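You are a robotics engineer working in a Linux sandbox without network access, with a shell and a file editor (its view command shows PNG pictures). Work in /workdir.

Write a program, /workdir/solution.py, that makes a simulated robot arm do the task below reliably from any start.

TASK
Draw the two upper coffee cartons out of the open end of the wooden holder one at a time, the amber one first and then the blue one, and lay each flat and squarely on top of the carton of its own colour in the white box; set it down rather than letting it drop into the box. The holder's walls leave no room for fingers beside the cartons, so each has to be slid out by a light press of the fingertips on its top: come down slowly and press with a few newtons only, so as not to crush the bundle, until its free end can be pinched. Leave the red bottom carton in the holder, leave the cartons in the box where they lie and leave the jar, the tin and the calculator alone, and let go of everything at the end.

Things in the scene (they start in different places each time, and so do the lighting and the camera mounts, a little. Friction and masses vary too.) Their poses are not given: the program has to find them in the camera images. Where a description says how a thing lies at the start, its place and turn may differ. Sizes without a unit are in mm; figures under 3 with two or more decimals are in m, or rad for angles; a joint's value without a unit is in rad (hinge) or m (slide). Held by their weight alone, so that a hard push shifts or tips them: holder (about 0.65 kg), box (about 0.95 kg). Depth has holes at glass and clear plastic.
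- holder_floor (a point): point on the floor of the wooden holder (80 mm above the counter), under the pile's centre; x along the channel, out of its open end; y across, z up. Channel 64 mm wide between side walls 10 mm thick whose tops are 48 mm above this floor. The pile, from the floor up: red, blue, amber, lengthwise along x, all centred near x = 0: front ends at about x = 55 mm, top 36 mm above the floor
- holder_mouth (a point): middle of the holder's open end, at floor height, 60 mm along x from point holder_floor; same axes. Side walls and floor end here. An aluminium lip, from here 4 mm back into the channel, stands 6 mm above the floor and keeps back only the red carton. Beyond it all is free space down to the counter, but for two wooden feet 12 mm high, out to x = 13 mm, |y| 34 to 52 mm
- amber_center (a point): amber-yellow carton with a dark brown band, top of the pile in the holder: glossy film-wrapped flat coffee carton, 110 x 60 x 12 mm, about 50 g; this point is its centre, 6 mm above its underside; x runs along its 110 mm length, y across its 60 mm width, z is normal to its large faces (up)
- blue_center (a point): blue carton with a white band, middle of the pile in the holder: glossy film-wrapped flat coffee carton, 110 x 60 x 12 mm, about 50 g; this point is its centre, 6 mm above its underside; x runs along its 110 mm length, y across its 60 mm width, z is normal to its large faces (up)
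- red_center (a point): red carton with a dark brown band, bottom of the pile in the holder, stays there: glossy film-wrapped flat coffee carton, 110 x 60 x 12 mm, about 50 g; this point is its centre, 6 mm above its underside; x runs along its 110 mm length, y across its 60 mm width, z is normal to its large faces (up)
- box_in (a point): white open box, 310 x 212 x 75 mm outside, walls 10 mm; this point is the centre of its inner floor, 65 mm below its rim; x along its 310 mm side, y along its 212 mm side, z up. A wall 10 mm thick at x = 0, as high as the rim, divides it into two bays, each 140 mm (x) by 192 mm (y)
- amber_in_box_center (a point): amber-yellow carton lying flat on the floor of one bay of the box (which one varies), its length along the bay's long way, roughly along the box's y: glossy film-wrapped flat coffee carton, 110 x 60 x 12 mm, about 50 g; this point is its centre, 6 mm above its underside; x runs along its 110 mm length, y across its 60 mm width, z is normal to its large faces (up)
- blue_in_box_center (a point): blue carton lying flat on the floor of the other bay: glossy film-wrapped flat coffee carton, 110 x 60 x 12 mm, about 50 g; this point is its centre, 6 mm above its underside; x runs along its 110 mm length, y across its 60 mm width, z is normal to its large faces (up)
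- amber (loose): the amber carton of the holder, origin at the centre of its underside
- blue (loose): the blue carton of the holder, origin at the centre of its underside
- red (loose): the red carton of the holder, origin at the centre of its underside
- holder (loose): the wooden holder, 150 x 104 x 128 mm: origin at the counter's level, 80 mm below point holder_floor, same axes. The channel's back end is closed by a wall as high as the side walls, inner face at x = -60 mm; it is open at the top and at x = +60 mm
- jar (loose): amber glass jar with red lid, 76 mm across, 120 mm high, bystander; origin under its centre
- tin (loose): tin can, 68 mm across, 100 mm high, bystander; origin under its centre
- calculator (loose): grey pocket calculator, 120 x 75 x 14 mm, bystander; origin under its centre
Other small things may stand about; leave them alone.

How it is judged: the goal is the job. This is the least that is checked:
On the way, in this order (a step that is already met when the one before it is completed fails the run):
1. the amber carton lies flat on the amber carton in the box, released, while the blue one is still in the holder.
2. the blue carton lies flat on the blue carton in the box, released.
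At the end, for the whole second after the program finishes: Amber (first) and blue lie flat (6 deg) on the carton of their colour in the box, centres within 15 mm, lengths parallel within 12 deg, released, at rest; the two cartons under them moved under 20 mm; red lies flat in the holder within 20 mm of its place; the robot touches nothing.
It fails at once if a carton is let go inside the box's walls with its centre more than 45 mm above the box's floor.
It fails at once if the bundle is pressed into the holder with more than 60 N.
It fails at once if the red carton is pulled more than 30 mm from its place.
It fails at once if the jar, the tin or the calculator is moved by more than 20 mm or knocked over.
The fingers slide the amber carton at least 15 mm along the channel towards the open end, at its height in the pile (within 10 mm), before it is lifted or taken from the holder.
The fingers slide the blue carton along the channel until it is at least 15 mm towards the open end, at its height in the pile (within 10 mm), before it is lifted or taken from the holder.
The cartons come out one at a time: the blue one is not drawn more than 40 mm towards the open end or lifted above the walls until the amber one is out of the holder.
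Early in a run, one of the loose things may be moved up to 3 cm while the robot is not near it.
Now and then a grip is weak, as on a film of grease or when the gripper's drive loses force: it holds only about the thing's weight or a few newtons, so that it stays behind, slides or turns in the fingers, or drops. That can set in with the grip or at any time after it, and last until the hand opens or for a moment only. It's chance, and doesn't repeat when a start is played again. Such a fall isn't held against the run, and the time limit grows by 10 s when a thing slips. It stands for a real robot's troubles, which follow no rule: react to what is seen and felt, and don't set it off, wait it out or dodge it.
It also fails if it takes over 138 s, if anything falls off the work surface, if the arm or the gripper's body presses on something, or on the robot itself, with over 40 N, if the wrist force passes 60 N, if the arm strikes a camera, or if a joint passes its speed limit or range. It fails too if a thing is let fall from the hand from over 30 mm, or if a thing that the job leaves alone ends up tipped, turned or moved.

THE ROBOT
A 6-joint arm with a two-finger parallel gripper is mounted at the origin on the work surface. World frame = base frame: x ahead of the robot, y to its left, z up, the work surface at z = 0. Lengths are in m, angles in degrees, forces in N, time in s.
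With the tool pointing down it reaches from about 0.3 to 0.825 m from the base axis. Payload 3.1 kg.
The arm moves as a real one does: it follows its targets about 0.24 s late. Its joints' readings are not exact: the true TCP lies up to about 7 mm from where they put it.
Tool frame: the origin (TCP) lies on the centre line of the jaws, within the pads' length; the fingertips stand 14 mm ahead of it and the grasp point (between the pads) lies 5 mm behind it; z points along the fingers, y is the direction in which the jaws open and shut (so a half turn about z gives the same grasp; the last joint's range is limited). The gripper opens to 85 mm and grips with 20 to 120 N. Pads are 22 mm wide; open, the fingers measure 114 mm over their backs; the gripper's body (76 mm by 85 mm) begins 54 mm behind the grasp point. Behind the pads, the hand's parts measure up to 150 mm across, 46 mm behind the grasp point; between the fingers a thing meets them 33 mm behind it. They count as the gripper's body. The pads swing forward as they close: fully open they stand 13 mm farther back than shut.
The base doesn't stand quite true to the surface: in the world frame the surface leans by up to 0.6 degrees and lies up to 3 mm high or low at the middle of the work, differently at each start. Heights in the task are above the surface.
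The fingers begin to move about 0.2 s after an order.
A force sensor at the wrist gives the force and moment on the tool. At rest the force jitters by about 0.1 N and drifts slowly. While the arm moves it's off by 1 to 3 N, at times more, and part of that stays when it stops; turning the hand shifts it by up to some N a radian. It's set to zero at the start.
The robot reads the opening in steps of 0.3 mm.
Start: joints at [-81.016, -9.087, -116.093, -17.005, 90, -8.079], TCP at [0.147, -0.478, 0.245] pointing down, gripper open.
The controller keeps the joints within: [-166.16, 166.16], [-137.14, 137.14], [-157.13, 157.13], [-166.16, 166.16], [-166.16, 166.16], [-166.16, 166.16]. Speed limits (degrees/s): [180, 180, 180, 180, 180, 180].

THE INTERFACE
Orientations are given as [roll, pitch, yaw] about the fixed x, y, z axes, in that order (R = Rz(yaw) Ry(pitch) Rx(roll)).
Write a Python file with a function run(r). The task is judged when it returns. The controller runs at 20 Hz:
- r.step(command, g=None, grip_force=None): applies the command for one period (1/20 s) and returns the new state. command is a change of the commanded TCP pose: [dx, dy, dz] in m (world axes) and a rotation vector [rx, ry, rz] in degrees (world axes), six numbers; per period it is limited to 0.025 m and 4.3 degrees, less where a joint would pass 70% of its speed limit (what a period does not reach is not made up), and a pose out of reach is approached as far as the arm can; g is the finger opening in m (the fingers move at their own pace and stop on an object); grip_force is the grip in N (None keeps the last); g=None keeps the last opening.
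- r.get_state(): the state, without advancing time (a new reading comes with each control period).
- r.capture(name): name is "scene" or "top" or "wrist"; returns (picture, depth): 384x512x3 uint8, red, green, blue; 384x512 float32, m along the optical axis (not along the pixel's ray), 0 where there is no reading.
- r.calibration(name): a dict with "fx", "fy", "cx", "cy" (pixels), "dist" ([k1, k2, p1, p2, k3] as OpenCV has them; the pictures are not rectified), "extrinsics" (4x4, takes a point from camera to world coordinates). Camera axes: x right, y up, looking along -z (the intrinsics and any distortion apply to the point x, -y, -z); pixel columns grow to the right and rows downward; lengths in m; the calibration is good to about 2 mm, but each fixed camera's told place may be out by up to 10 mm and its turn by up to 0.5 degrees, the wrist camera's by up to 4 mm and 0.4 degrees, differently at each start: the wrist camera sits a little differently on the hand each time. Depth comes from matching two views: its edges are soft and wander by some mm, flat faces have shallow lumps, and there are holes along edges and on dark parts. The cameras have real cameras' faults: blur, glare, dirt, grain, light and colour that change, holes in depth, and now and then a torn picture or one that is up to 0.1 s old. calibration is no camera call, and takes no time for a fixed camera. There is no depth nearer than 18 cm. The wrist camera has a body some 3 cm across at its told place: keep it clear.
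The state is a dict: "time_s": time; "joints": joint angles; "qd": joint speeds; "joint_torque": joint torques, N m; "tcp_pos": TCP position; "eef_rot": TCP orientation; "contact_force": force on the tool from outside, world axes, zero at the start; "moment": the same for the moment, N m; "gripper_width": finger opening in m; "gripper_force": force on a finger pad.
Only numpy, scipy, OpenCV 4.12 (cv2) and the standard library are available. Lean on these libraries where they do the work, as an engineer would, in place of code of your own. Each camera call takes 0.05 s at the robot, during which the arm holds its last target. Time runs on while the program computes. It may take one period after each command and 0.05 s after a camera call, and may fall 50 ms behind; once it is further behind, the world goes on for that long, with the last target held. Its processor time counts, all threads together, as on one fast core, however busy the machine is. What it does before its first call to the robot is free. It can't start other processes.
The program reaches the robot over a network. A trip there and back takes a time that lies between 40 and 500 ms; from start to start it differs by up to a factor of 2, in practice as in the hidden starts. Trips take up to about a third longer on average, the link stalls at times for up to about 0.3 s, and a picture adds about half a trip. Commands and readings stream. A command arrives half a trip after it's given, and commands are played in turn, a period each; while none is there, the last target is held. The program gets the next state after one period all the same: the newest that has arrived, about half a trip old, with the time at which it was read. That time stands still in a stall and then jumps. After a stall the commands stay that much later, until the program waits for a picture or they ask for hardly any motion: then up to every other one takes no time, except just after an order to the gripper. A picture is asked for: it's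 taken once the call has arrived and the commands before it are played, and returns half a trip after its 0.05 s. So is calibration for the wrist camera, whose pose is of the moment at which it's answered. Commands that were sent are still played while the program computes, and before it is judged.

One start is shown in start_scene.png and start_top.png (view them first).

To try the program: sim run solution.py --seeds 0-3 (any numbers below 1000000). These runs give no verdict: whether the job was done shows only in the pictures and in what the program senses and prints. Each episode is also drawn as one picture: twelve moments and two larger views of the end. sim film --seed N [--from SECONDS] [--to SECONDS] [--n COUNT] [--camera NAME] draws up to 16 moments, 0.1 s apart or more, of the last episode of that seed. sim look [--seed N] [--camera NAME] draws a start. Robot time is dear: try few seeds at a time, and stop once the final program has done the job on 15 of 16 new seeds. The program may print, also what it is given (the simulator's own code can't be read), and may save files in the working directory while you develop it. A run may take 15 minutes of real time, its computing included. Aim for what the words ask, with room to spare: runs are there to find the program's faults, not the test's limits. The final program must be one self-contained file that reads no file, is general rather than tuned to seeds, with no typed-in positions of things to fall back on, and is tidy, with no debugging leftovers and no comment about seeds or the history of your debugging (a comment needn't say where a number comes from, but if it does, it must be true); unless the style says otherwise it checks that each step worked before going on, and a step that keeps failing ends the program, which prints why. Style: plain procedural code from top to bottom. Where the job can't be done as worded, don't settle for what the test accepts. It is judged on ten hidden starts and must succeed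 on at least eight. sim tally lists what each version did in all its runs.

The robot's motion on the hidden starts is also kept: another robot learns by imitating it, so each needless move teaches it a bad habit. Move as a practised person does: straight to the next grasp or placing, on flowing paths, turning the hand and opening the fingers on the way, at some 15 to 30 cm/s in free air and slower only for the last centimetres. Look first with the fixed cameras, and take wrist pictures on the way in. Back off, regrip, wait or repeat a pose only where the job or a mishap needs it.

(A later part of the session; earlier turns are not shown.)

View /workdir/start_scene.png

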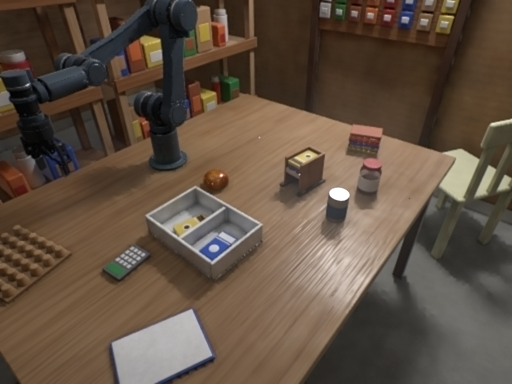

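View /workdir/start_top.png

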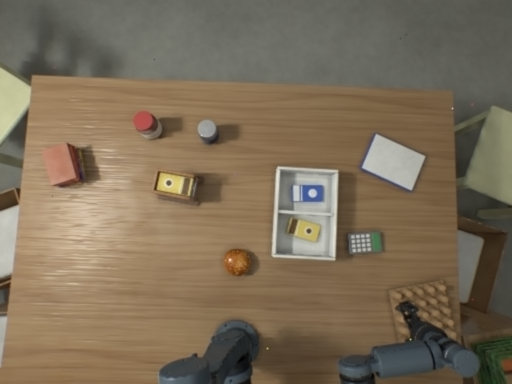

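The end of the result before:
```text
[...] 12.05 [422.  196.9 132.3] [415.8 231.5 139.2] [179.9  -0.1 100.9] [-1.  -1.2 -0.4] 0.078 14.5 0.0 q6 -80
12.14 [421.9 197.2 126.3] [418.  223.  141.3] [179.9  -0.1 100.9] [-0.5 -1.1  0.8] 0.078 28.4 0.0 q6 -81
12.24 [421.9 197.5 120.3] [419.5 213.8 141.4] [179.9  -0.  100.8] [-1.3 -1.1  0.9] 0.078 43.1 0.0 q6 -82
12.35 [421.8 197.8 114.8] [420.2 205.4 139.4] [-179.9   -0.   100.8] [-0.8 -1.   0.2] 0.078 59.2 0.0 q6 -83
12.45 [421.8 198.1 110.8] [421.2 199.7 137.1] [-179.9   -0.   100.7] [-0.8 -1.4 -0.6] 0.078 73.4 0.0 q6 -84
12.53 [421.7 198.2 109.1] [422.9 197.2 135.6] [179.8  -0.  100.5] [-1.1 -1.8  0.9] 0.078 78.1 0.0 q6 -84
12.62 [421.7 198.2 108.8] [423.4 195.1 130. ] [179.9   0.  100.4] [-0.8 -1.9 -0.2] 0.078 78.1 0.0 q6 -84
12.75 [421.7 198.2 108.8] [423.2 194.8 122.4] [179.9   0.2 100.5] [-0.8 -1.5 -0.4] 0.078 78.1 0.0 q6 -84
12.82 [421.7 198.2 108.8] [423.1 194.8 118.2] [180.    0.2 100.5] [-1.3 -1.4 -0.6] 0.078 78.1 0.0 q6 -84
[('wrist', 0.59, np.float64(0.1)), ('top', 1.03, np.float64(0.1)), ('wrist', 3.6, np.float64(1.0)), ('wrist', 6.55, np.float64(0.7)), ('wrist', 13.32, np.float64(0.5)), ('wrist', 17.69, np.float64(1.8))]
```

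```bash
cd /workdir; cat > lg2.py <<'E'
import pickle,numpy as np,sys
np.set_printoptions(precision=2,suppress=True,linewidth=200)
log,pics,cal=pickle.load(open(sys.argv[1],'rb'));a,b,k=float(sys.argv[2]),float(sys.argv[3]),int(sys.argv[4])
p=np.array([.1467,-.478,.2453])
for i,(c,g,s) in enumerate(log):
    p=p+c[:3]
    if a<=s['time_s']<=b and i%k==0: print('%.2f z %.2f %.2f'%(s['time_s'],p[2]*1000,s['tcp_pos'][2]*1000),'F %.1f'%(s['contact_force'][2]),s['joints'][:5],s['joint_torque'][:5])
E
python3 lg2.py data/r21713740.pkl 7 15.5 2; echo; python3 lg2.py data/r21713967.pkl 9.3 12.3 2; python3 - <<'E'
import pickle,numpy as np
np.set_printoptions(precision=2,suppress=True,linewidth=200)
L,P=pickle.load(open('data/e08.pkl','rb'))
for t,p,y,s in L[274:375:3]: print('%.2f z %.2f %.2f'%(s['time_s'],p[2]*1000+.3,s['tcp_pos'][2]*1000),'F %.1f'%(s['contact_force'][2]),s['joints'][:5],s['joint_torque'][:5])
E
```

```text
7.04 z 170.89 201.23 F 0.2 [  18.68   12.13 -101.83  -23.89   89.96] [  4.39 -13.48  26.52  -4.28   1.1 ]
7.13 z 162.65 198.36 F 0.7 [  18.91   12.45 -101.82  -24.     89.99] [  4.28 -14.    26.99  -7.34   0.82]
7.23 z 155.48 194.78 F -0.7 [  19.35   13.02 -101.79  -24.61   89.99] [  4.35 -13.71  26.71  -7.31   0.84]
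7.35 z 149.20 188.67 F 0.7 [  20.11   14.08 -101.64  -25.63   89.99] [  4.44 -13.97  26.37  -7.28   0.89]
7.45 z 143.20 181.11 F 1.5 [  20.95   15.28 -101.47  -26.66   89.99] [  4.36 -15.03  26.59  -7.32   0.86]
7.52 z 137.66 175.75 F 0.4 [  21.59   16.14 -101.33  -27.39   90.  ] [  3.79 -15.44  26.43  -7.34   0.88]
7.65 z 133.79 165.23 F 0.3 [  22.79   17.75 -101.15  -28.83   90.  ] [  3.73 -16.27  26.17  -7.27   0.93]
7.75 z 132.15 158.46 F 0.7 [  23.33   18.71 -101.15  -29.85   90.04] [  3.58 -16.87  22.48  -7.48   0.65]
7.85 z 131.89 153.82 F -0.2 [  23.52   19.47 -101.14  -30.84   90.04] [  3.27 -16.71  13.02  -7.35   0.51]
7.93 z 131.39 150.34 F 1.1 [  23.57   19.98 -101.23  -31.64   90.04] [  4.03 -15.56   9.45  -6.99   0.46]
8.05 z 130.89 142.24 F -0.9 [  23.6    20.63 -101.71  -32.55   90.04] [  3.92 -17.39  10.69  -7.45   0.27]
8.15 z 130.39 137.49 F 0.0 [  23.61   21.01 -102.02  -33.15   90.04] [  3.93 -17.28  10.43  -7.37   0.19]
8.24 z 129.89 134.89 F -0.3 [  23.62   21.22 -102.2   -33.49   90.04] [  3.94 -17.14  10.36  -7.35   0.12]
8.35 z 129.39 133.27 F 0.1 [  23.62   21.35 -102.32  -33.73   90.04] [  4.03 -16.93  10.24  -7.33   0.03]
8.43 z 128.89 132.39 F 0.1 [  23.62   21.42 -102.38  -33.84   90.04] [  3.89 -16.92  10.1   -7.23  -0.02]
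8.53 z 128.39 131.58 F 0.1 [  23.63   21.48 -102.43  -33.95   90.04] [  3.93 -16.87  10.08  -7.28  -0.27]
8.65 z 127.89 130.79 F 0.1 [  23.63   21.55 -102.48  -34.05   90.04] [  3.91 -16.78  10.02  -7.26  -0.33]
8.73 z 127.39 130.29 F -0.0 [  23.63   21.6  -102.51  -34.12   90.04] [  3.9  -16.88   9.97  -7.25  -0.42]
8.85 z 126.89 129.64 F 0.2 [  23.63   21.66 -102.54  -34.21   90.04] [  3.8  -16.77  10.03  -7.33  -0.57]
8.92 z 126.39 129.29 F 0.0 [  23.63   21.69 -102.56  -34.26   90.04] [  3.88 -16.86  10.01  -7.33  -0.61]
9.05 z 125.89 128.59 F -0.1 [  23.63   21.76 -102.6   -34.36   90.04] [  3.84 -16.78   9.9   -7.34  -0.71]
9.15 z 125.39 128.07 F 0.3 [  23.63   21.81 -102.63  -34.44   90.04] [  3.88 -16.81   9.98  -7.33  -0.79]
9.23 z 124.89 127.65 F 0.3 [  23.63   21.85 -102.65  -34.5    90.04] [  3.9  -16.8   10.01  -7.26  -0.98]
9.35 z 124.39 127.07 F 0.2 [  23.63   21.9  -102.69  -34.59   90.01] [  3.87 -16.87  10.    -7.23  -0.83]
9.45 z 123.89 126.56 F 0.1 [  23.63   21.95 -102.71  -34.67   90.  ] [  3.92 -16.8   10.01  -7.27  -0.8 ]
9.53 z 123.39 126.16 F 0.1 [  23.63   21.99 -102.74  -34.73   90.  ] [  3.87 -16.81  10.    -7.25  -0.75]
9.65 z 124.82 125.82 F 1.2 [  23.63   22.04 -102.76  -34.83   90.  ] [  3.87 -16.31   9.53  -7.11  -0.81]
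9.72 z 124.82 125.80 F 2.8 [  23.63   22.06 -102.76  -34.9    90.  ] [  3.85 -15.71   9.16  -6.92  -0.75]
9.84 z 124.82 125.75 F 5.5 [  23.63   22.09 -102.77  -35.01   90.  ] [  3.94 -14.53   8.44  -6.51  -0.72]
9.95 z 124.82 125.73 F 7.1 [  23.63   22.13 -102.78  -35.12   90.  ] [  3.9  -13.54   7.75  -6.13  -0.75]
10.05 z 124.82 125.71 F 7.4 [  23.63   22.13 -102.78  -35.15   90.  ] [  3.88 -14.89   8.17  -5.77  -0.78]
10.13 z 124.82 125.72 F 7.3 [  23.63   22.13 -102.78  -35.15   90.  ] [  3.78 -16.26   8.6   -5.21  -0.77]
10.24 z 124.88 125.73 F 7.3 [  23.63   22.13 -102.78  -35.15   90.  ] [  2.24 -18.43   7.78  -4.74  -0.75]
10.35 z 124.94 125.70 F 8.5 [  23.63   22.12 -102.8   -35.16   90.  ] [ -2.3  -23.02   6.37  -5.01  -0.8 ]
10.45 z 125.03 125.66 F 12.4 [  23.61   22.1  -102.88  -35.28   90.04] [ -5.74 -30.22   4.28  -3.98  -0.77]
10.54 z 125.15 125.64 F 13.1 [  23.47   21.98 -103.08  -35.38   90.06] [ -7.   -28.41   3.96  -3.76  -0.72]
10.65 z 125.27 125.66 F 13.1 [  23.11   21.74 -103.43  -35.48   90.06] [ -6.86 -28.13   3.97  -3.83  -0.85]
10.74 z 125.39 125.65 F 13.1 [  22.71   21.49 -103.78  -35.58   90.06] [ -6.69 -28.14   4.01  -3.81  -0.74]
10.85 z 125.51 125.68 F 13.9 [  22.21   21.18 -104.21  -35.69   90.06] [ -6.56 -27.94   4.1   -3.94  -0.78]
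10.95 z 125.84 125.66 F 13.8 [  21.74   20.9  -104.59  -35.78   90.06] [ -6.42 -27.96   4.22  -3.97  -0.75]
11.05 z 128.00 125.67 F 13.5 [  21.32   20.65 -104.93  -35.86   90.06] [ -6.24 -27.99   4.38  -4.04  -0.72]
11.14 z 133.32 125.68 F 12.3 [  21.     20.47 -105.19  -35.91   90.06] [ -6.13 -27.95   4.42  -4.07  -0.78]
11.23 z 139.49 125.70 F 12.6 [  20.77   20.33 -105.36  -35.94   90.05] [ -6.03 -28.07   4.51  -4.09  -0.73]
11.35 z 143.05 125.70 F 11.6 [  20.61   20.23 -105.49  -35.95   90.05] [ -6.05 -28.66   4.79  -3.9   -0.77]
11.44 z 143.80 125.76 F 7.9 [  20.52   20.16 -105.55  -35.93   90.04] [ -5.79 -31.46   6.25  -1.89  -0.77]
11.55 z 143.71 125.84 F 1.8 [  20.34   19.97 -105.65  -35.59   90.01] [ -4.94 -37.39   9.32  -1.35  -0.75]
11.64 z 142.61 128.05 F -0.6 [  19.99   19.45 -105.73  -34.87   90.  ] [ -4.64 -39.18  10.71  -1.91  -0.78]
11.74 z 139.41 134.71 F 0.7 [  19.37   18.56 -105.79  -34.23   90.  ] [ -4.67 -35.82   9.54  -1.57  -0.76]
11.85 z 134.23 139.64 F 1.3 [  18.5    17.67 -106.11  -33.76   90.  ] [ -4.32 -35.48   9.62  -1.61  -0.81]
11.93 z 128.29 141.63 F 1.0 [  17.76   17.12 -106.48  -33.6    90.  ] [ -4.17 -35.37   9.8   -1.64  -0.75]
12.05 z 122.30 142.53 F 0.1 [  16.75   16.54 -107.05  -33.57   90.  ] [ -3.77 -34.73   9.71  -2.88  -0.74]
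12.15 z 116.72 140.76 F -0.4 [  16.03   16.31 -107.53  -33.57   90.  ] [ -3.74 -34.26   9.71  -7.62  -0.68]
12.23 z 112.73 138.82 F -0.1 [  15.58   16.31 -107.93  -34.01   90.  ] [ -3.71 -27.21  10.61  -7.54  -0.71]
12.35 z 111.00 138.04 F 0.5 [  15.15   16.37 -108.35  -34.97   90.  ] [ -3.67 -12.65   8.99  -6.92  -0.76]
12.45 z 110.72 132.53 F 0.5 [  15.     16.89 -108.72  -35.84   90.  ] [ -2.61 -14.56   9.86  -7.36  -0.73]
12.53 z 110.72 126.97 F 0.7 [  15.     17.46 -109.    -36.6    90.  ] [  0.1  -15.07   9.79  -7.39  -0.69]
12.65 z 110.72 119.88 F 0.6 [  15.     18.22 -109.32  -37.58   90.  ] [  3.92 -15.59   9.85  -7.4   -0.64]
13.23 z 110.72 110.89 F 0.2 [  15.28   19.24 -109.72  -38.96   90.  ] [  3.86 -15.28   9.4   -7.33  -0.68]
13.32 z 110.72 110.82 F 0.1 [  15.29   19.25 -109.72  -38.97   90.  ] [  3.87 -15.38   9.44  -7.28  -0.72]
13.43 z 110.72 110.78 F 0.0 [  15.29   19.25 -109.72  -38.97   90.  ] [  3.9  -15.35   9.38  -7.35  -0.67]
13.53 z 110.72 110.75 F 0.1 [  15.29   19.25 -109.72  -38.97   90.  ] [  3.87 -15.31   9.36  -7.31  -0.65]
13.62 z 110.72 110.75 F 0.2 [  15.29   19.25 -109.72  -38.98   90.  ] [  3.91 -15.32   9.4   -7.28  -0.73]
13.72 z 110.72 110.72 F 0.8 [  15.29   19.25 -109.72  -38.97   90.  ] [  3.72 -15.34   9.44  -7.27  -0.68]
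13.83 z 110.73 111.09 F 3.4 [  15.3    19.24 -109.71  -39.02   89.97] [  3.8  -15.01   9.37  -6.67  -0.65]
13.92 z 110.91 111.15 F 3.0 [  15.29   19.24 -109.71  -39.02   89.99] [  3.84 -14.79   9.39  -6.73  -0.78]
14.03 z 111.46 111.15 F 3.2 [  15.3    19.24 -109.71  -39.02   89.98] [  3.8  -14.45   9.41  -6.82  -0.64]
14.13 z 112.20 111.16 F 3.3 [  15.29   19.24 -109.71  -39.02   89.98] [  3.82 -14.21   9.4   -6.76  -0.71]
14.23 z 112.74 111.16 F 3.4 [  15.29   19.24 -109.71  -39.02   89.98] [  3.45 -14.14   9.29  -6.71  -0.66]
14.33 z 113.00 111.16 F 3.3 [  15.29   19.24 -109.71  -39.02   89.98] [  0.93 -16.08   8.24  -6.48  -0.6 ]
14.43 z 113.16 111.08 F 4.1 [  15.28   19.23 -109.74  -39.04   89.99] [ -4.4  -22.9    7.27  -5.81  -0.62]
14.52 z 113.32 110.74 F 7.9 [  15.24   19.2  -109.82  -39.06   90.02] [ -4.44 -31.19   5.69  -5.15  -0.55]
14.62 z 113.67 110.55 F 7.7 [  14.97   19.   -110.09  -39.05   90.05] [ -7.5  -30.59   6.23  -5.19  -0.68]
14.73 z 116.09 110.15 F 5.9 [  14.06   18.68 -110.52  -39.05   90.04] [ -5.88 -31.51   6.64  -5.92  -0.68]
14.82 z 123.17 109.77 F 4.2 [  13.14   18.38 -110.94  -39.07   90.03] [ -5.11 -32.8    7.35  -6.07  -0.66]
14.93 z 134.65 109.78 F 1.4 [  11.93   17.99 -111.44  -39.12   90.02] [ -4.52 -33.95   8.13  -6.52  -0.66]
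15.03 z 146.36 110.06 F 0.1 [  10.6    17.57 -111.92  -39.12   90.  ] [ -4.18 -35.18   9.4   -7.3   -0.82]
15.12 z 154.38 111.61 F -1.5 [   9.31   17.11 -112.29  -39.12   89.99] [ -3.77 -36.73  10.28  -5.84  -0.77]
15.22 z 158.59 116.79 F -1.4 [   8.14   16.43 -112.43  -38.96   90.  ] [ -3.72 -35.54   9.6   -1.63  -0.75]
15.33 z 161.19 122.99 F -1.3 [   7.01   15.39 -112.44  -37.8    90.  ] [ -3.8  -35.9   17.26  -1.79  -0.7 ]
15.43 z 163.67 129.91 F -0.2 [   6.1    14.17 -112.43  -36.29   90.  ] [ -4.41 -35.1   26.55  -2.01  -0.72]

9.38 z 126.18 129.53 F 0.3 [   7.19   10.43 -117.43  -37.85   90.  ] [  3.8  -12.25   9.49  -7.32   0.85]
9.49 z 125.68 128.98 F 0.0 [   7.19   10.49 -117.46  -37.95   90.  ] [  3.86 -12.26   9.4   -7.32   0.93]
9.54 z 125.18 128.72 F -0.1 [   7.19   10.52 -117.47  -38.     90.  ] [  3.88 -12.2    9.42  -7.26   0.9 ]
9.69 z 124.68 127.96 F 0.1 [   7.19   10.61 -117.52  -38.13   90.  ] [  3.87 -12.29   9.48  -7.33   0.95]
9.77 z 124.18 127.60 F 0.0 [   7.19   10.65 -117.54  -38.2    90.  ] [  3.84 -12.33   9.41  -7.32   0.96]
9.88 z 123.68 127.06 F 0.9 [   7.19   10.72 -117.57  -38.29   90.  ] [  3.88 -12.27   9.43  -7.28   0.96]
9.99 z 126.06 127.06 F 2.4 [   7.19   10.76 -117.58  -38.42   90.  ] [  3.83 -11.12   8.58  -6.88   0.98]
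10.06 z 126.06 127.03 F 4.7 [   7.19   10.78 -117.59  -38.5    90.  ] [  3.85 -10.55   8.22  -6.68   1.  ]
10.18 z 126.06 127.00 F 7.2 [   7.19   10.83 -117.6   -38.64   90.  ] [ 3.85 -9.36  7.3  -6.19  0.94]
10.29 z 126.06 126.97 F 8.7 [   7.19   10.87 -117.61  -38.76   89.99] [ 3.88 -8.71  6.87 -5.83  0.98]
10.39 z 126.06 126.97 F 10.3 [   7.19   10.91 -117.61  -38.86   89.99] [ 3.87 -8.19  6.43 -5.7   0.98]
10.44 z 126.11 126.97 F 10.0 [   7.19   10.91 -117.61  -38.87   89.99] [  3.91 -10.48   7.18  -5.19   0.98]
10.58 z 126.23 126.96 F 10.0 [   7.19   10.91 -117.62  -38.87   89.99] [  3.58 -15.06   8.08  -3.24   0.96]
10.65 z 126.35 126.97 F 10.0 [   7.19   10.91 -117.62  -38.87   89.99] [  2.83 -17.99   7.02  -2.73   0.97]
10.78 z 126.47 126.98 F 10.8 [   7.18   10.87 -117.68  -38.91   90.02] [ -1.68 -25.18   3.67  -2.8    0.73]
10.87 z 126.59 126.96 F 11.4 [   7.18   10.66 -117.91  -38.91   90.04] [ -4.41 -24.2    3.53  -3.43   0.79]
10.97 z 126.71 126.95 F 11.7 [   7.05   10.25 -118.39  -38.94   90.1 ] [ -5.2  -23.67   3.59  -3.74   0.44]
11.08 z 126.83 126.94 F 11.9 [   6.75    9.63 -119.13  -39.05   90.12] [ -5.34 -23.56   3.73  -3.93   0.31]
11.19 z 126.95 126.93 F 11.7 [   6.39    8.97 -119.91  -39.14   90.12] [ -5.3  -23.36   3.91  -3.93   0.28]
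11.27 z 127.93 126.91 F 10.6 [   6.12    8.48 -120.48  -39.21   90.12] [ -5.23 -23.17   4.13  -4.11   0.31]
11.38 z 131.69 126.91 F 10.1 [   5.69    7.72 -121.35  -39.3    90.12] [ -5.07 -22.97   4.33  -4.19   0.38]
11.47 z 137.89 126.89 F 10.2 [   5.41    7.22 -121.92  -39.34   90.12] [ -5.03 -22.82   4.53  -4.35   0.34]
11.58 z 142.99 126.87 F 9.2 [   5.09    6.66 -122.55  -39.39   90.12] [ -4.99 -22.65   4.82  -4.41   0.31]
11.68 z 144.90 126.86 F 9.2 [   4.91    6.34 -122.9   -39.4    90.12] [ -4.92 -22.69   4.9   -4.52   0.36]
11.78 z 145.04 126.86 F 8.7 [   4.8     6.15 -123.1   -39.39   90.12] [ -4.79 -23.54   5.42  -4.03   0.36]
11.88 z 144.60 126.93 F 3.1 [   4.73    6.   -123.25  -39.36   90.1 ] [ -4.55 -27.41   7.77  -0.74   0.31]
11.97 z 142.52 127.26 F -0.3 [   4.57    5.58 -123.41  -38.81   90.09] [ -4.38 -31.44  10.16  -1.91   0.16]
12.07 z 138.20 132.16 F -0.1 [   4.22    4.52 -123.61  -37.98   90.09] [ -4.45 -29.24   9.02  -1.67  -0.12]
12.16 z 132.48 137.02 F -0.2 [   3.78    3.31 -124.    -37.26   90.09] [ -4.38 -27.85   9.02  -1.56  -0.28]
12.27 z 126.49 141.56 F 0.4 [   3.05    1.65 -124.89  -36.56   90.09] [ -4.29 -26.68   9.08  -1.63  -0.59]
17.13 z 124.00 127.30 F 0.1 [  25.07   22.44 -101.87  -34.31   90.  ] [  3.18 -17.16  10.01  -7.33  -0.96]
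17.28 z 123.10 126.39 F 0.1 [  25.07   22.53 -101.92  -34.45   90.  ] [  3.16 -17.09  10.08  -7.31  -0.88]
17.43 z 122.20 125.81 F 1.7 [  25.07   22.61 -101.95  -34.6    90.  ] [  3.02 -16.46   9.5   -7.07  -0.93]
17.58 z 121.60 125.78 F 5.2 [  25.06   22.65 -101.96  -34.77   90.  ] [  3.06 -14.8    8.53  -6.44  -0.91]
17.73 z 121.60 125.73 F 7.7 [  25.07   22.7  -101.98  -34.93   90.  ] [  3.16 -13.35   7.48  -6.06  -0.89]
17.88 z 121.60 125.70 F 10.8 [  25.07   22.75 -101.99  -35.09   89.99] [  3.1  -11.9    6.89  -5.73  -0.87]
18.03 z 121.60 125.65 F 13.0 [  25.07   22.78 -102.01  -35.23   90.  ] [  3.12 -11.02   6.5   -5.57  -0.9 ]
18.18 z 121.60 125.65 F 13.6 [  25.07   22.8  -102.01  -35.29   90.  ] [  3.17 -10.8    6.29  -5.46  -0.83]
18.33 z 121.60 125.66 F 13.6 [  25.07   22.8  -102.01  -35.31   90.  ] [  3.15 -10.72   6.21  -5.43  -0.91]
18.48 z 121.60 125.65 F 13.7 [  25.07   22.81 -102.02  -35.31   90.  ] [  3.12 -10.65   6.15  -5.44  -0.96]
19.39 z 121.60 125.66 F 13.7 [  25.07   22.81 -102.02  -35.32   90.  ] [  3.03 -10.73   6.19  -5.42  -0.91]
19.54 z 121.60 125.66 F 13.8 [  25.07   22.81 -102.02  -35.32   90.  ] [  3.13 -10.61   6.21  -5.43  -0.93]
19.69 z 121.60 125.66 F 13.8 [  25.07   22.81 -102.02  -35.32   90.  ] [  1.93 -12.     5.16  -5.51  -0.86]
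19.84 z 121.60 125.62 F 16.5 [  25.07   22.79 -102.1   -35.46   90.  ] [ -3.3  -17.89   4.43  -4.25  -0.87]
19.96 z 121.60 125.59 F 20.0 [  25.04   22.77 -102.2   -35.61   90.09] [ -4.79 -23.45   2.58  -3.18  -0.88]
20.13 z 121.60 125.60 F 19.3 [  24.94   22.66 -102.41  -35.81   90.15] [ -7.63 -24.19   1.51  -2.34  -0.86]
20.29 z 121.60 125.62 F 18.8 [  24.7    22.47 -102.69  -35.91   90.15] [ -7.46 -24.21   1.52  -2.45  -0.91]
20.41 z 121.60 125.61 F 18.7 [  24.51   22.32 -102.91  -35.99   90.15] [ -7.52 -24.16   1.59  -2.36  -0.86]
20.59 z 121.60 125.62 F 18.9 [  24.19   22.09 -103.24  -36.09   90.15] [ -7.45 -24.04   1.56  -2.35  -0.84]
20.73 z 121.60 125.63 F 19.1 [  23.95   21.91 -103.5   -36.17   90.15] [ -7.48 -23.98   1.6   -2.38  -0.88]
20.88 z 121.60 125.62 F 18.8 [  23.69   21.73 -103.77  -36.26   90.15] [ -7.42 -23.87   1.62  -2.38  -0.86]
21.03 z 121.60 125.64 F 18.8 [  23.43   21.55 -104.02  -36.33   90.15] [ -7.41 -23.79   1.49  -2.37  -0.89]
21.19 z 121.60 125.64 F 18.4 [  23.16   21.36 -104.3   -36.42   90.15] [ -7.43 -23.77   1.54  -2.32  -0.91]
21.34 z 121.60 125.65 F 18.9 [  22.9    21.17 -104.56  -36.49   90.15] [ -7.37 -23.63   1.55  -2.37  -0.9 ]
21.48 z 121.60 125.65 F 18.5 [  22.65   21.   -104.8   -36.57   90.15] [ -7.42 -23.6    1.56  -2.46  -0.85]
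21.64 z 121.60 125.65 F 19.0 [  22.37   20.81 -105.07  -36.64   90.15] [ -7.47 -23.53   1.61  -2.36  -0.93]
21.79 z 121.60 125.64 F 19.1 [  22.11   20.64 -105.32  -36.72   90.15] [ -7.31 -23.36   1.62  -2.37  -0.95]
21.93 z 121.60 125.66 F 18.9 [  21.95   20.53 -105.46  -36.76   90.15] [ -7.28 -23.36   1.62  -2.5   -0.85]
22.09 z 121.60 125.65 F 18.9 [  21.89   20.49 -105.52  -36.78   90.15] [ -7.4  -23.3    1.6   -2.45  -0.89]
23.01 z 123.26 125.66 F 19.0 [  21.86   20.48 -105.54  -36.79   90.15] [ -7.39 -23.36   1.54  -2.45  -0.87]
23.16 z 130.35 125.66 F 19.0 [  21.86   20.48 -105.54  -36.79   90.15] [ -7.42 -23.34   1.6   -2.44  -0.85]
23.29 z 139.79 125.66 F 18.9 [  21.86   20.48 -105.54  -36.79   90.15] [ -7.42 -24.14   1.81  -2.2   -0.84]
23.45 z 148.06 125.73 F 13.3 [  21.82   20.4  -105.57  -36.66   90.11] [ -6.   -28.43   5.88   1.2   -0.86]
23.60 z 151.60 125.84 F 5.0 [  21.73   20.04 -105.62  -35.74   90.06] [ -4.16 -33.5   16.26  -0.33  -0.94]
```

```bash
cd /workdir; cat > idn.py <<'E'
import pickle,numpy as np,sys,glob
from scipy.optimize import least_squares
np.set_printoptions(precision=2,suppress=True,linewidth=200)
log,pics,cal=pickle.load(open('data/r21713740.pkl','rb'))
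Q=np.radians([s['joints'] for c,g,s in log]);P=np.array([s['tcp_pos'] for c,g,s in log])
def basis(q): 
    a=np.array([q[...,1],q[...,1]-q[...,2],q[...,1]-q[...,2]+q[...,3]]).T
    return np.c_[np.sin(a),np.cos(a),np.ones(len(a))]
r=P[:,0]*np.cos(Q[:,0])+P[:,1]*np.sin(Q[:,0]);t=-P[:,0]*np.sin(Q[:,0])+P[:,1]*np.cos(Q[:,0])
C=np.linalg.lstsq(basis(Q),np.c_[r,P[:,2]],rcond=None)[0];print(C.T.round(4),t.mean(),abs(basis(Q)@C-np.c_[r,P[:,2]]).max())
def ik(p):
    rr=np.sqrt(p[0]**2+p[1]**2-t.mean()**2)
    f=lambda x:(basis(np.array([[0,x[0],x[1],np.pi/2-x[0]+x[1]]]))@C)[0]-[rr,p[2]]
    x=least_squares(f,[.3,-1.8]).x
    return np.degrees([np.arctan2(p[1],p[0])-np.arctan2(t.mean(),rr),x[0],x[1],np.pi/2-x[0]+x[1]])
log,pics,cal=pickle.load(open(sys.argv[1],'rb'));a,b=float(sys.argv[2]),float(sys.argv[3])
cmd=np.array([.1467,-.478,.2453])+np.cumsum([c[:3] for c,g,s in log],0);T=np.array([s['time_s'] for c,g,s in log])
I=np.where((T>a)&(T<b))[0];R=np.array([ik(p) for p in cmd[I]]);Qm=np.array([log[i][2]['joints'][:4] for i in I]);tt=T[I][0]+np.arange(len(I))*.05;tt+=np.median(T[I]-tt)
lag=float(sys.argv[4])
for n,i in enumerate(I):
    if n%2: continue
    ref=np.array([np.interp(T[i]-lag,tt,R[:,j]) for j in range(4)])
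    print('%.2f'%T[i],'F %.1f'%log[i][2]['contact_force'][2],ref,Qm[n]-ref,log[i][2]['joint_torque'][:4])
E
python3 idn.py data/r21713740.pkl 7 12.7 0.585
```

```text
[[ 0.34  0.36  0.21  0.   -0.    0.22 -0.  ]
 [-0.    0.   -0.17  0.34  0.36  0.21  0.19]] 0.0700519710226885 5.2788514964818845e-06
7.04 F 0.2 [  22.35   16.98 -101.18  -28.16] [-3.67 -4.85 -0.66  4.27] [  4.39 -13.48  26.52  -4.28]
7.13 F 0.7 [  22.35   16.98 -101.18  -28.16] [-3.44 -4.53 -0.64  4.16] [  4.28 -14.    26.99  -7.34]
7.23 F -0.7 [  22.35   16.98 -101.18  -28.16] [-3.   -3.95 -0.61  3.55] [  4.35 -13.71  26.71  -7.31]
7.35 F 0.7 [  22.35   16.98 -101.18  -28.16] [-2.24 -2.9  -0.46  2.53] [  4.44 -13.97  26.37  -7.28]
7.45 F 1.5 [  22.35   16.98 -101.18  -28.16] [-1.39 -1.69 -0.29  1.49] [  4.36 -15.03  26.59  -7.32]
7.52 F 0.4 [  22.35   16.98 -101.18  -28.16] [-0.75 -0.83 -0.15  0.76] [  3.79 -15.44  26.43  -7.34]
7.65 F 0.3 [  22.48   17.18 -101.14  -28.32] [ 0.31  0.57 -0.01 -0.51] [  3.73 -16.27  26.17  -7.27]
7.75 F 0.7 [  23.22   18.41 -100.99  -29.4 ] [ 0.11  0.3  -0.16 -0.45] [  3.58 -16.87  22.48  -7.48]
7.85 F -0.2 [  23.57   19.29 -101.11  -30.39] [-0.05  0.18 -0.04 -0.44] [  3.27 -16.71  13.02  -7.35]
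7.93 F 1.1 [  23.65   19.81 -101.37  -31.18] [-0.07  0.17  0.14 -0.47] [  4.03 -15.56   9.45  -6.99]
8.05 F -0.9 [  23.65   20.44 -101.8   -32.25] [-0.05  0.19  0.09 -0.31] [  3.92 -17.39  10.69  -7.45]
8.15 F 0.0 [  23.65   20.94 -102.13  -33.07] [-0.04  0.07  0.1  -0.08] [  3.93 -17.28  10.43  -7.37]
8.24 F -0.3 [  23.65   21.26 -102.32  -33.58] [-0.04 -0.04  0.12  0.09] [  3.94 -17.14  10.36  -7.35]
8.35 F 0.1 [  23.65   21.41 -102.41  -33.82] [-0.03 -0.06  0.09  0.09] [  4.03 -16.93  10.24  -7.33]
8.43 F 0.1 [  23.65   21.43 -102.42  -33.85] [-0.03 -0.01  0.04  0.01] [  3.89 -16.92  10.1   -7.23]
8.53 F 0.1 [  23.65   21.48 -102.45  -33.93] [-0.03  0.01  0.02 -0.02] [  3.93 -16.87  10.08  -7.28]
8.65 F 0.1 [  23.65   21.53 -102.48  -34.02] [-0.02  0.02  0.   -0.03] [  3.91 -16.78  10.02  -7.26]
8.73 F -0.0 [  23.65   21.57 -102.51  -34.08] [-0.02  0.02 -0.   -0.04] [  3.9  -16.88   9.97  -7.25]
8.85 F 0.2 [  23.65   21.63 -102.54  -34.17] [-0.02  0.02 -0.01 -0.04] [  3.8  -16.77  10.03  -7.33]
8.92 F 0.0 [  23.65   21.66 -102.56  -34.22] [-0.02  0.02 -0.01 -0.04] [  3.88 -16.86  10.01  -7.33]
9.05 F -0.1 [  23.65   21.73 -102.59  -34.32] [-0.02  0.03 -0.01 -0.04] [  3.84 -16.78   9.9   -7.34]
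9.15 F 0.3 [  23.65   21.78 -102.62  -34.4 ] [-0.02  0.03 -0.01 -0.04] [  3.88 -16.81   9.98  -7.33]
9.23 F 0.3 [  23.65   21.82 -102.64  -34.46] [-0.02  0.03 -0.01 -0.04] [  3.9  -16.8   10.01  -7.26]
9.35 F 0.2 [  23.65   21.88 -102.68  -34.55] [-0.02  0.03 -0.01 -0.04] [  3.87 -16.87  10.    -7.23]
9.45 F 0.1 [  23.65   21.93 -102.7   -34.63] [-0.02  0.03 -0.01 -0.04] [  3.92 -16.8   10.01  -7.27]
9.53 F 0.1 [  23.65   21.97 -102.73  -34.69] [-0.02  0.03 -0.01 -0.04] [  3.87 -16.81  10.    -7.25]
9.65 F 1.2 [  23.65   22.03 -102.76  -34.78] [-0.02  0.02 -0.   -0.05] [  3.87 -16.31   9.53  -7.11]
9.72 F 2.8 [  23.65   22.06 -102.78  -34.84] [-0.02 -0.    0.01 -0.06] [  3.85 -15.71   9.16  -6.92]
9.84 F 5.5 [  23.65   22.12 -102.81  -34.93] [-0.02 -0.03  0.03 -0.08] [  3.94 -14.53   8.44  -6.51]
9.95 F 7.1 [  23.65   22.17 -102.84  -35.01] [-0.02 -0.05  0.06 -0.11] [  3.9  -13.54   7.75  -6.13]
10.05 F 7.4 [  23.65   22.22 -102.86  -35.09] [-0.02 -0.09  0.08 -0.06] [  3.88 -14.89   8.17  -5.77]
10.13 F 7.3 [  23.65   22.27 -102.88  -35.15] [-0.02 -0.13  0.1   0.  ] [  3.78 -16.26   8.6   -5.21]
10.24 F 7.3 [  23.65   22.12 -102.81  -34.93] [-0.02  0.01  0.03 -0.21] [  2.24 -18.43   7.78  -4.74]
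10.35 F 8.5 [  23.65   22.12 -102.82  -34.94] [-0.01  0.    0.01 -0.23] [ -2.3  -23.02   6.37  -5.01]
10.45 F 12.4 [  23.56   22.06 -102.9   -34.96] [ 0.05  0.04  0.02 -0.32] [ -5.74 -30.22   4.28  -3.98]
10.54 F 13.1 [  23.36   21.93 -103.09  -35.02] [ 0.11  0.05  0.01 -0.36] [ -7.   -28.41   3.96  -3.76]
10.65 F 13.1 [  22.99   21.7  -103.42  -35.12] [ 0.12  0.04 -0.   -0.36] [ -6.86 -28.13   3.97  -3.83]
10.74 F 13.1 [  22.6    21.45 -103.78  -35.23] [ 0.12  0.04 -0.   -0.35] [ -6.69 -28.14   4.01  -3.81]
10.85 F 13.9 [  22.07   21.12 -104.23  -35.35] [ 0.13  0.06  0.02 -0.34] [ -6.56 -27.94   4.1   -3.94]
10.95 F 13.8 [  21.57   20.81 -104.66  -35.47] [ 0.17  0.09  0.06 -0.31] [ -6.42 -27.96   4.22  -3.97]
11.05 F 13.5 [  21.09   20.52 -105.05  -35.57] [ 0.23  0.13  0.11 -0.29] [ -6.24 -27.99   4.38  -4.04]
11.14 F 12.3 [  20.7    20.29 -105.35  -35.64] [ 0.3   0.18  0.17 -0.27] [ -6.13 -27.95   4.42  -4.07]
11.23 F 12.6 [  20.39   20.1  -105.59  -35.69] [ 0.37  0.23  0.23 -0.25] [ -6.03 -28.07   4.51  -4.09]
11.35 F 11.6 [  20.16   19.96 -105.76  -35.72] [ 0.45  0.27  0.27 -0.22] [ -6.05 -28.66   4.79  -3.9 ]
11.44 F 7.9 [  20.1    19.92 -105.8   -35.72] [ 0.42  0.25  0.25 -0.21] [ -5.79 -31.46   6.25  -1.89]
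11.55 F 1.8 [  20.1    19.86 -105.78  -35.64] [0.24 0.11 0.13 0.04] [ -4.94 -37.39   9.32  -1.35]
11.64 F -0.6 [  20.04   19.6  -105.69  -35.29] [-0.06 -0.15 -0.04  0.42] [ -4.64 -39.18  10.71  -1.91]
11.74 F 0.7 [  19.75   18.89 -105.6   -34.49] [-0.38 -0.34 -0.19  0.26] [ -4.67 -35.82   9.54  -1.57]
11.85 F 1.3 [  19.05   17.88 -105.73  -33.61] [-0.55 -0.22 -0.38 -0.14] [ -4.32 -35.48   9.62  -1.61]
11.93 F 1.0 [  18.33   17.23 -106.06  -33.29] [-0.57 -0.11 -0.42 -0.31] [ -4.17 -35.37   9.8   -1.64]
12.05 F 0.1 [  17.25   16.62 -106.72  -33.34] [-0.5  -0.08 -0.33 -0.24] [ -3.77 -34.73   9.71  -2.88]
12.15 F -0.4 [  16.34   16.22 -107.29  -33.51] [-0.31  0.09 -0.25 -0.07] [ -3.74 -34.26   9.71  -7.62]
12.23 F -0.1 [  15.72   16.04 -107.71  -33.75] [-0.14  0.27 -0.21 -0.26] [ -3.71 -27.21  10.61  -7.54]
12.35 F 0.5 [  15.26   16.24 -108.22  -34.45] [-0.11  0.13 -0.13 -0.52] [ -3.67 -12.65   8.99  -6.92]
12.45 F 0.5 [  15.19   16.75 -108.58  -35.33] [-0.19  0.14 -0.14 -0.51] [ -2.61 -14.56   9.86  -7.36]
12.53 F 0.7 [  15.21   17.28 -108.85  -36.13] [-0.21  0.18 -0.15 -0.47] [  0.1  -15.07   9.79  -7.39]
12.65 F 0.6 [  15.25   18.04 -109.21  -37.25] [-0.25  0.18 -0.11 -0.33] [  3.92 -15.59   9.85  -7.4 ]
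```

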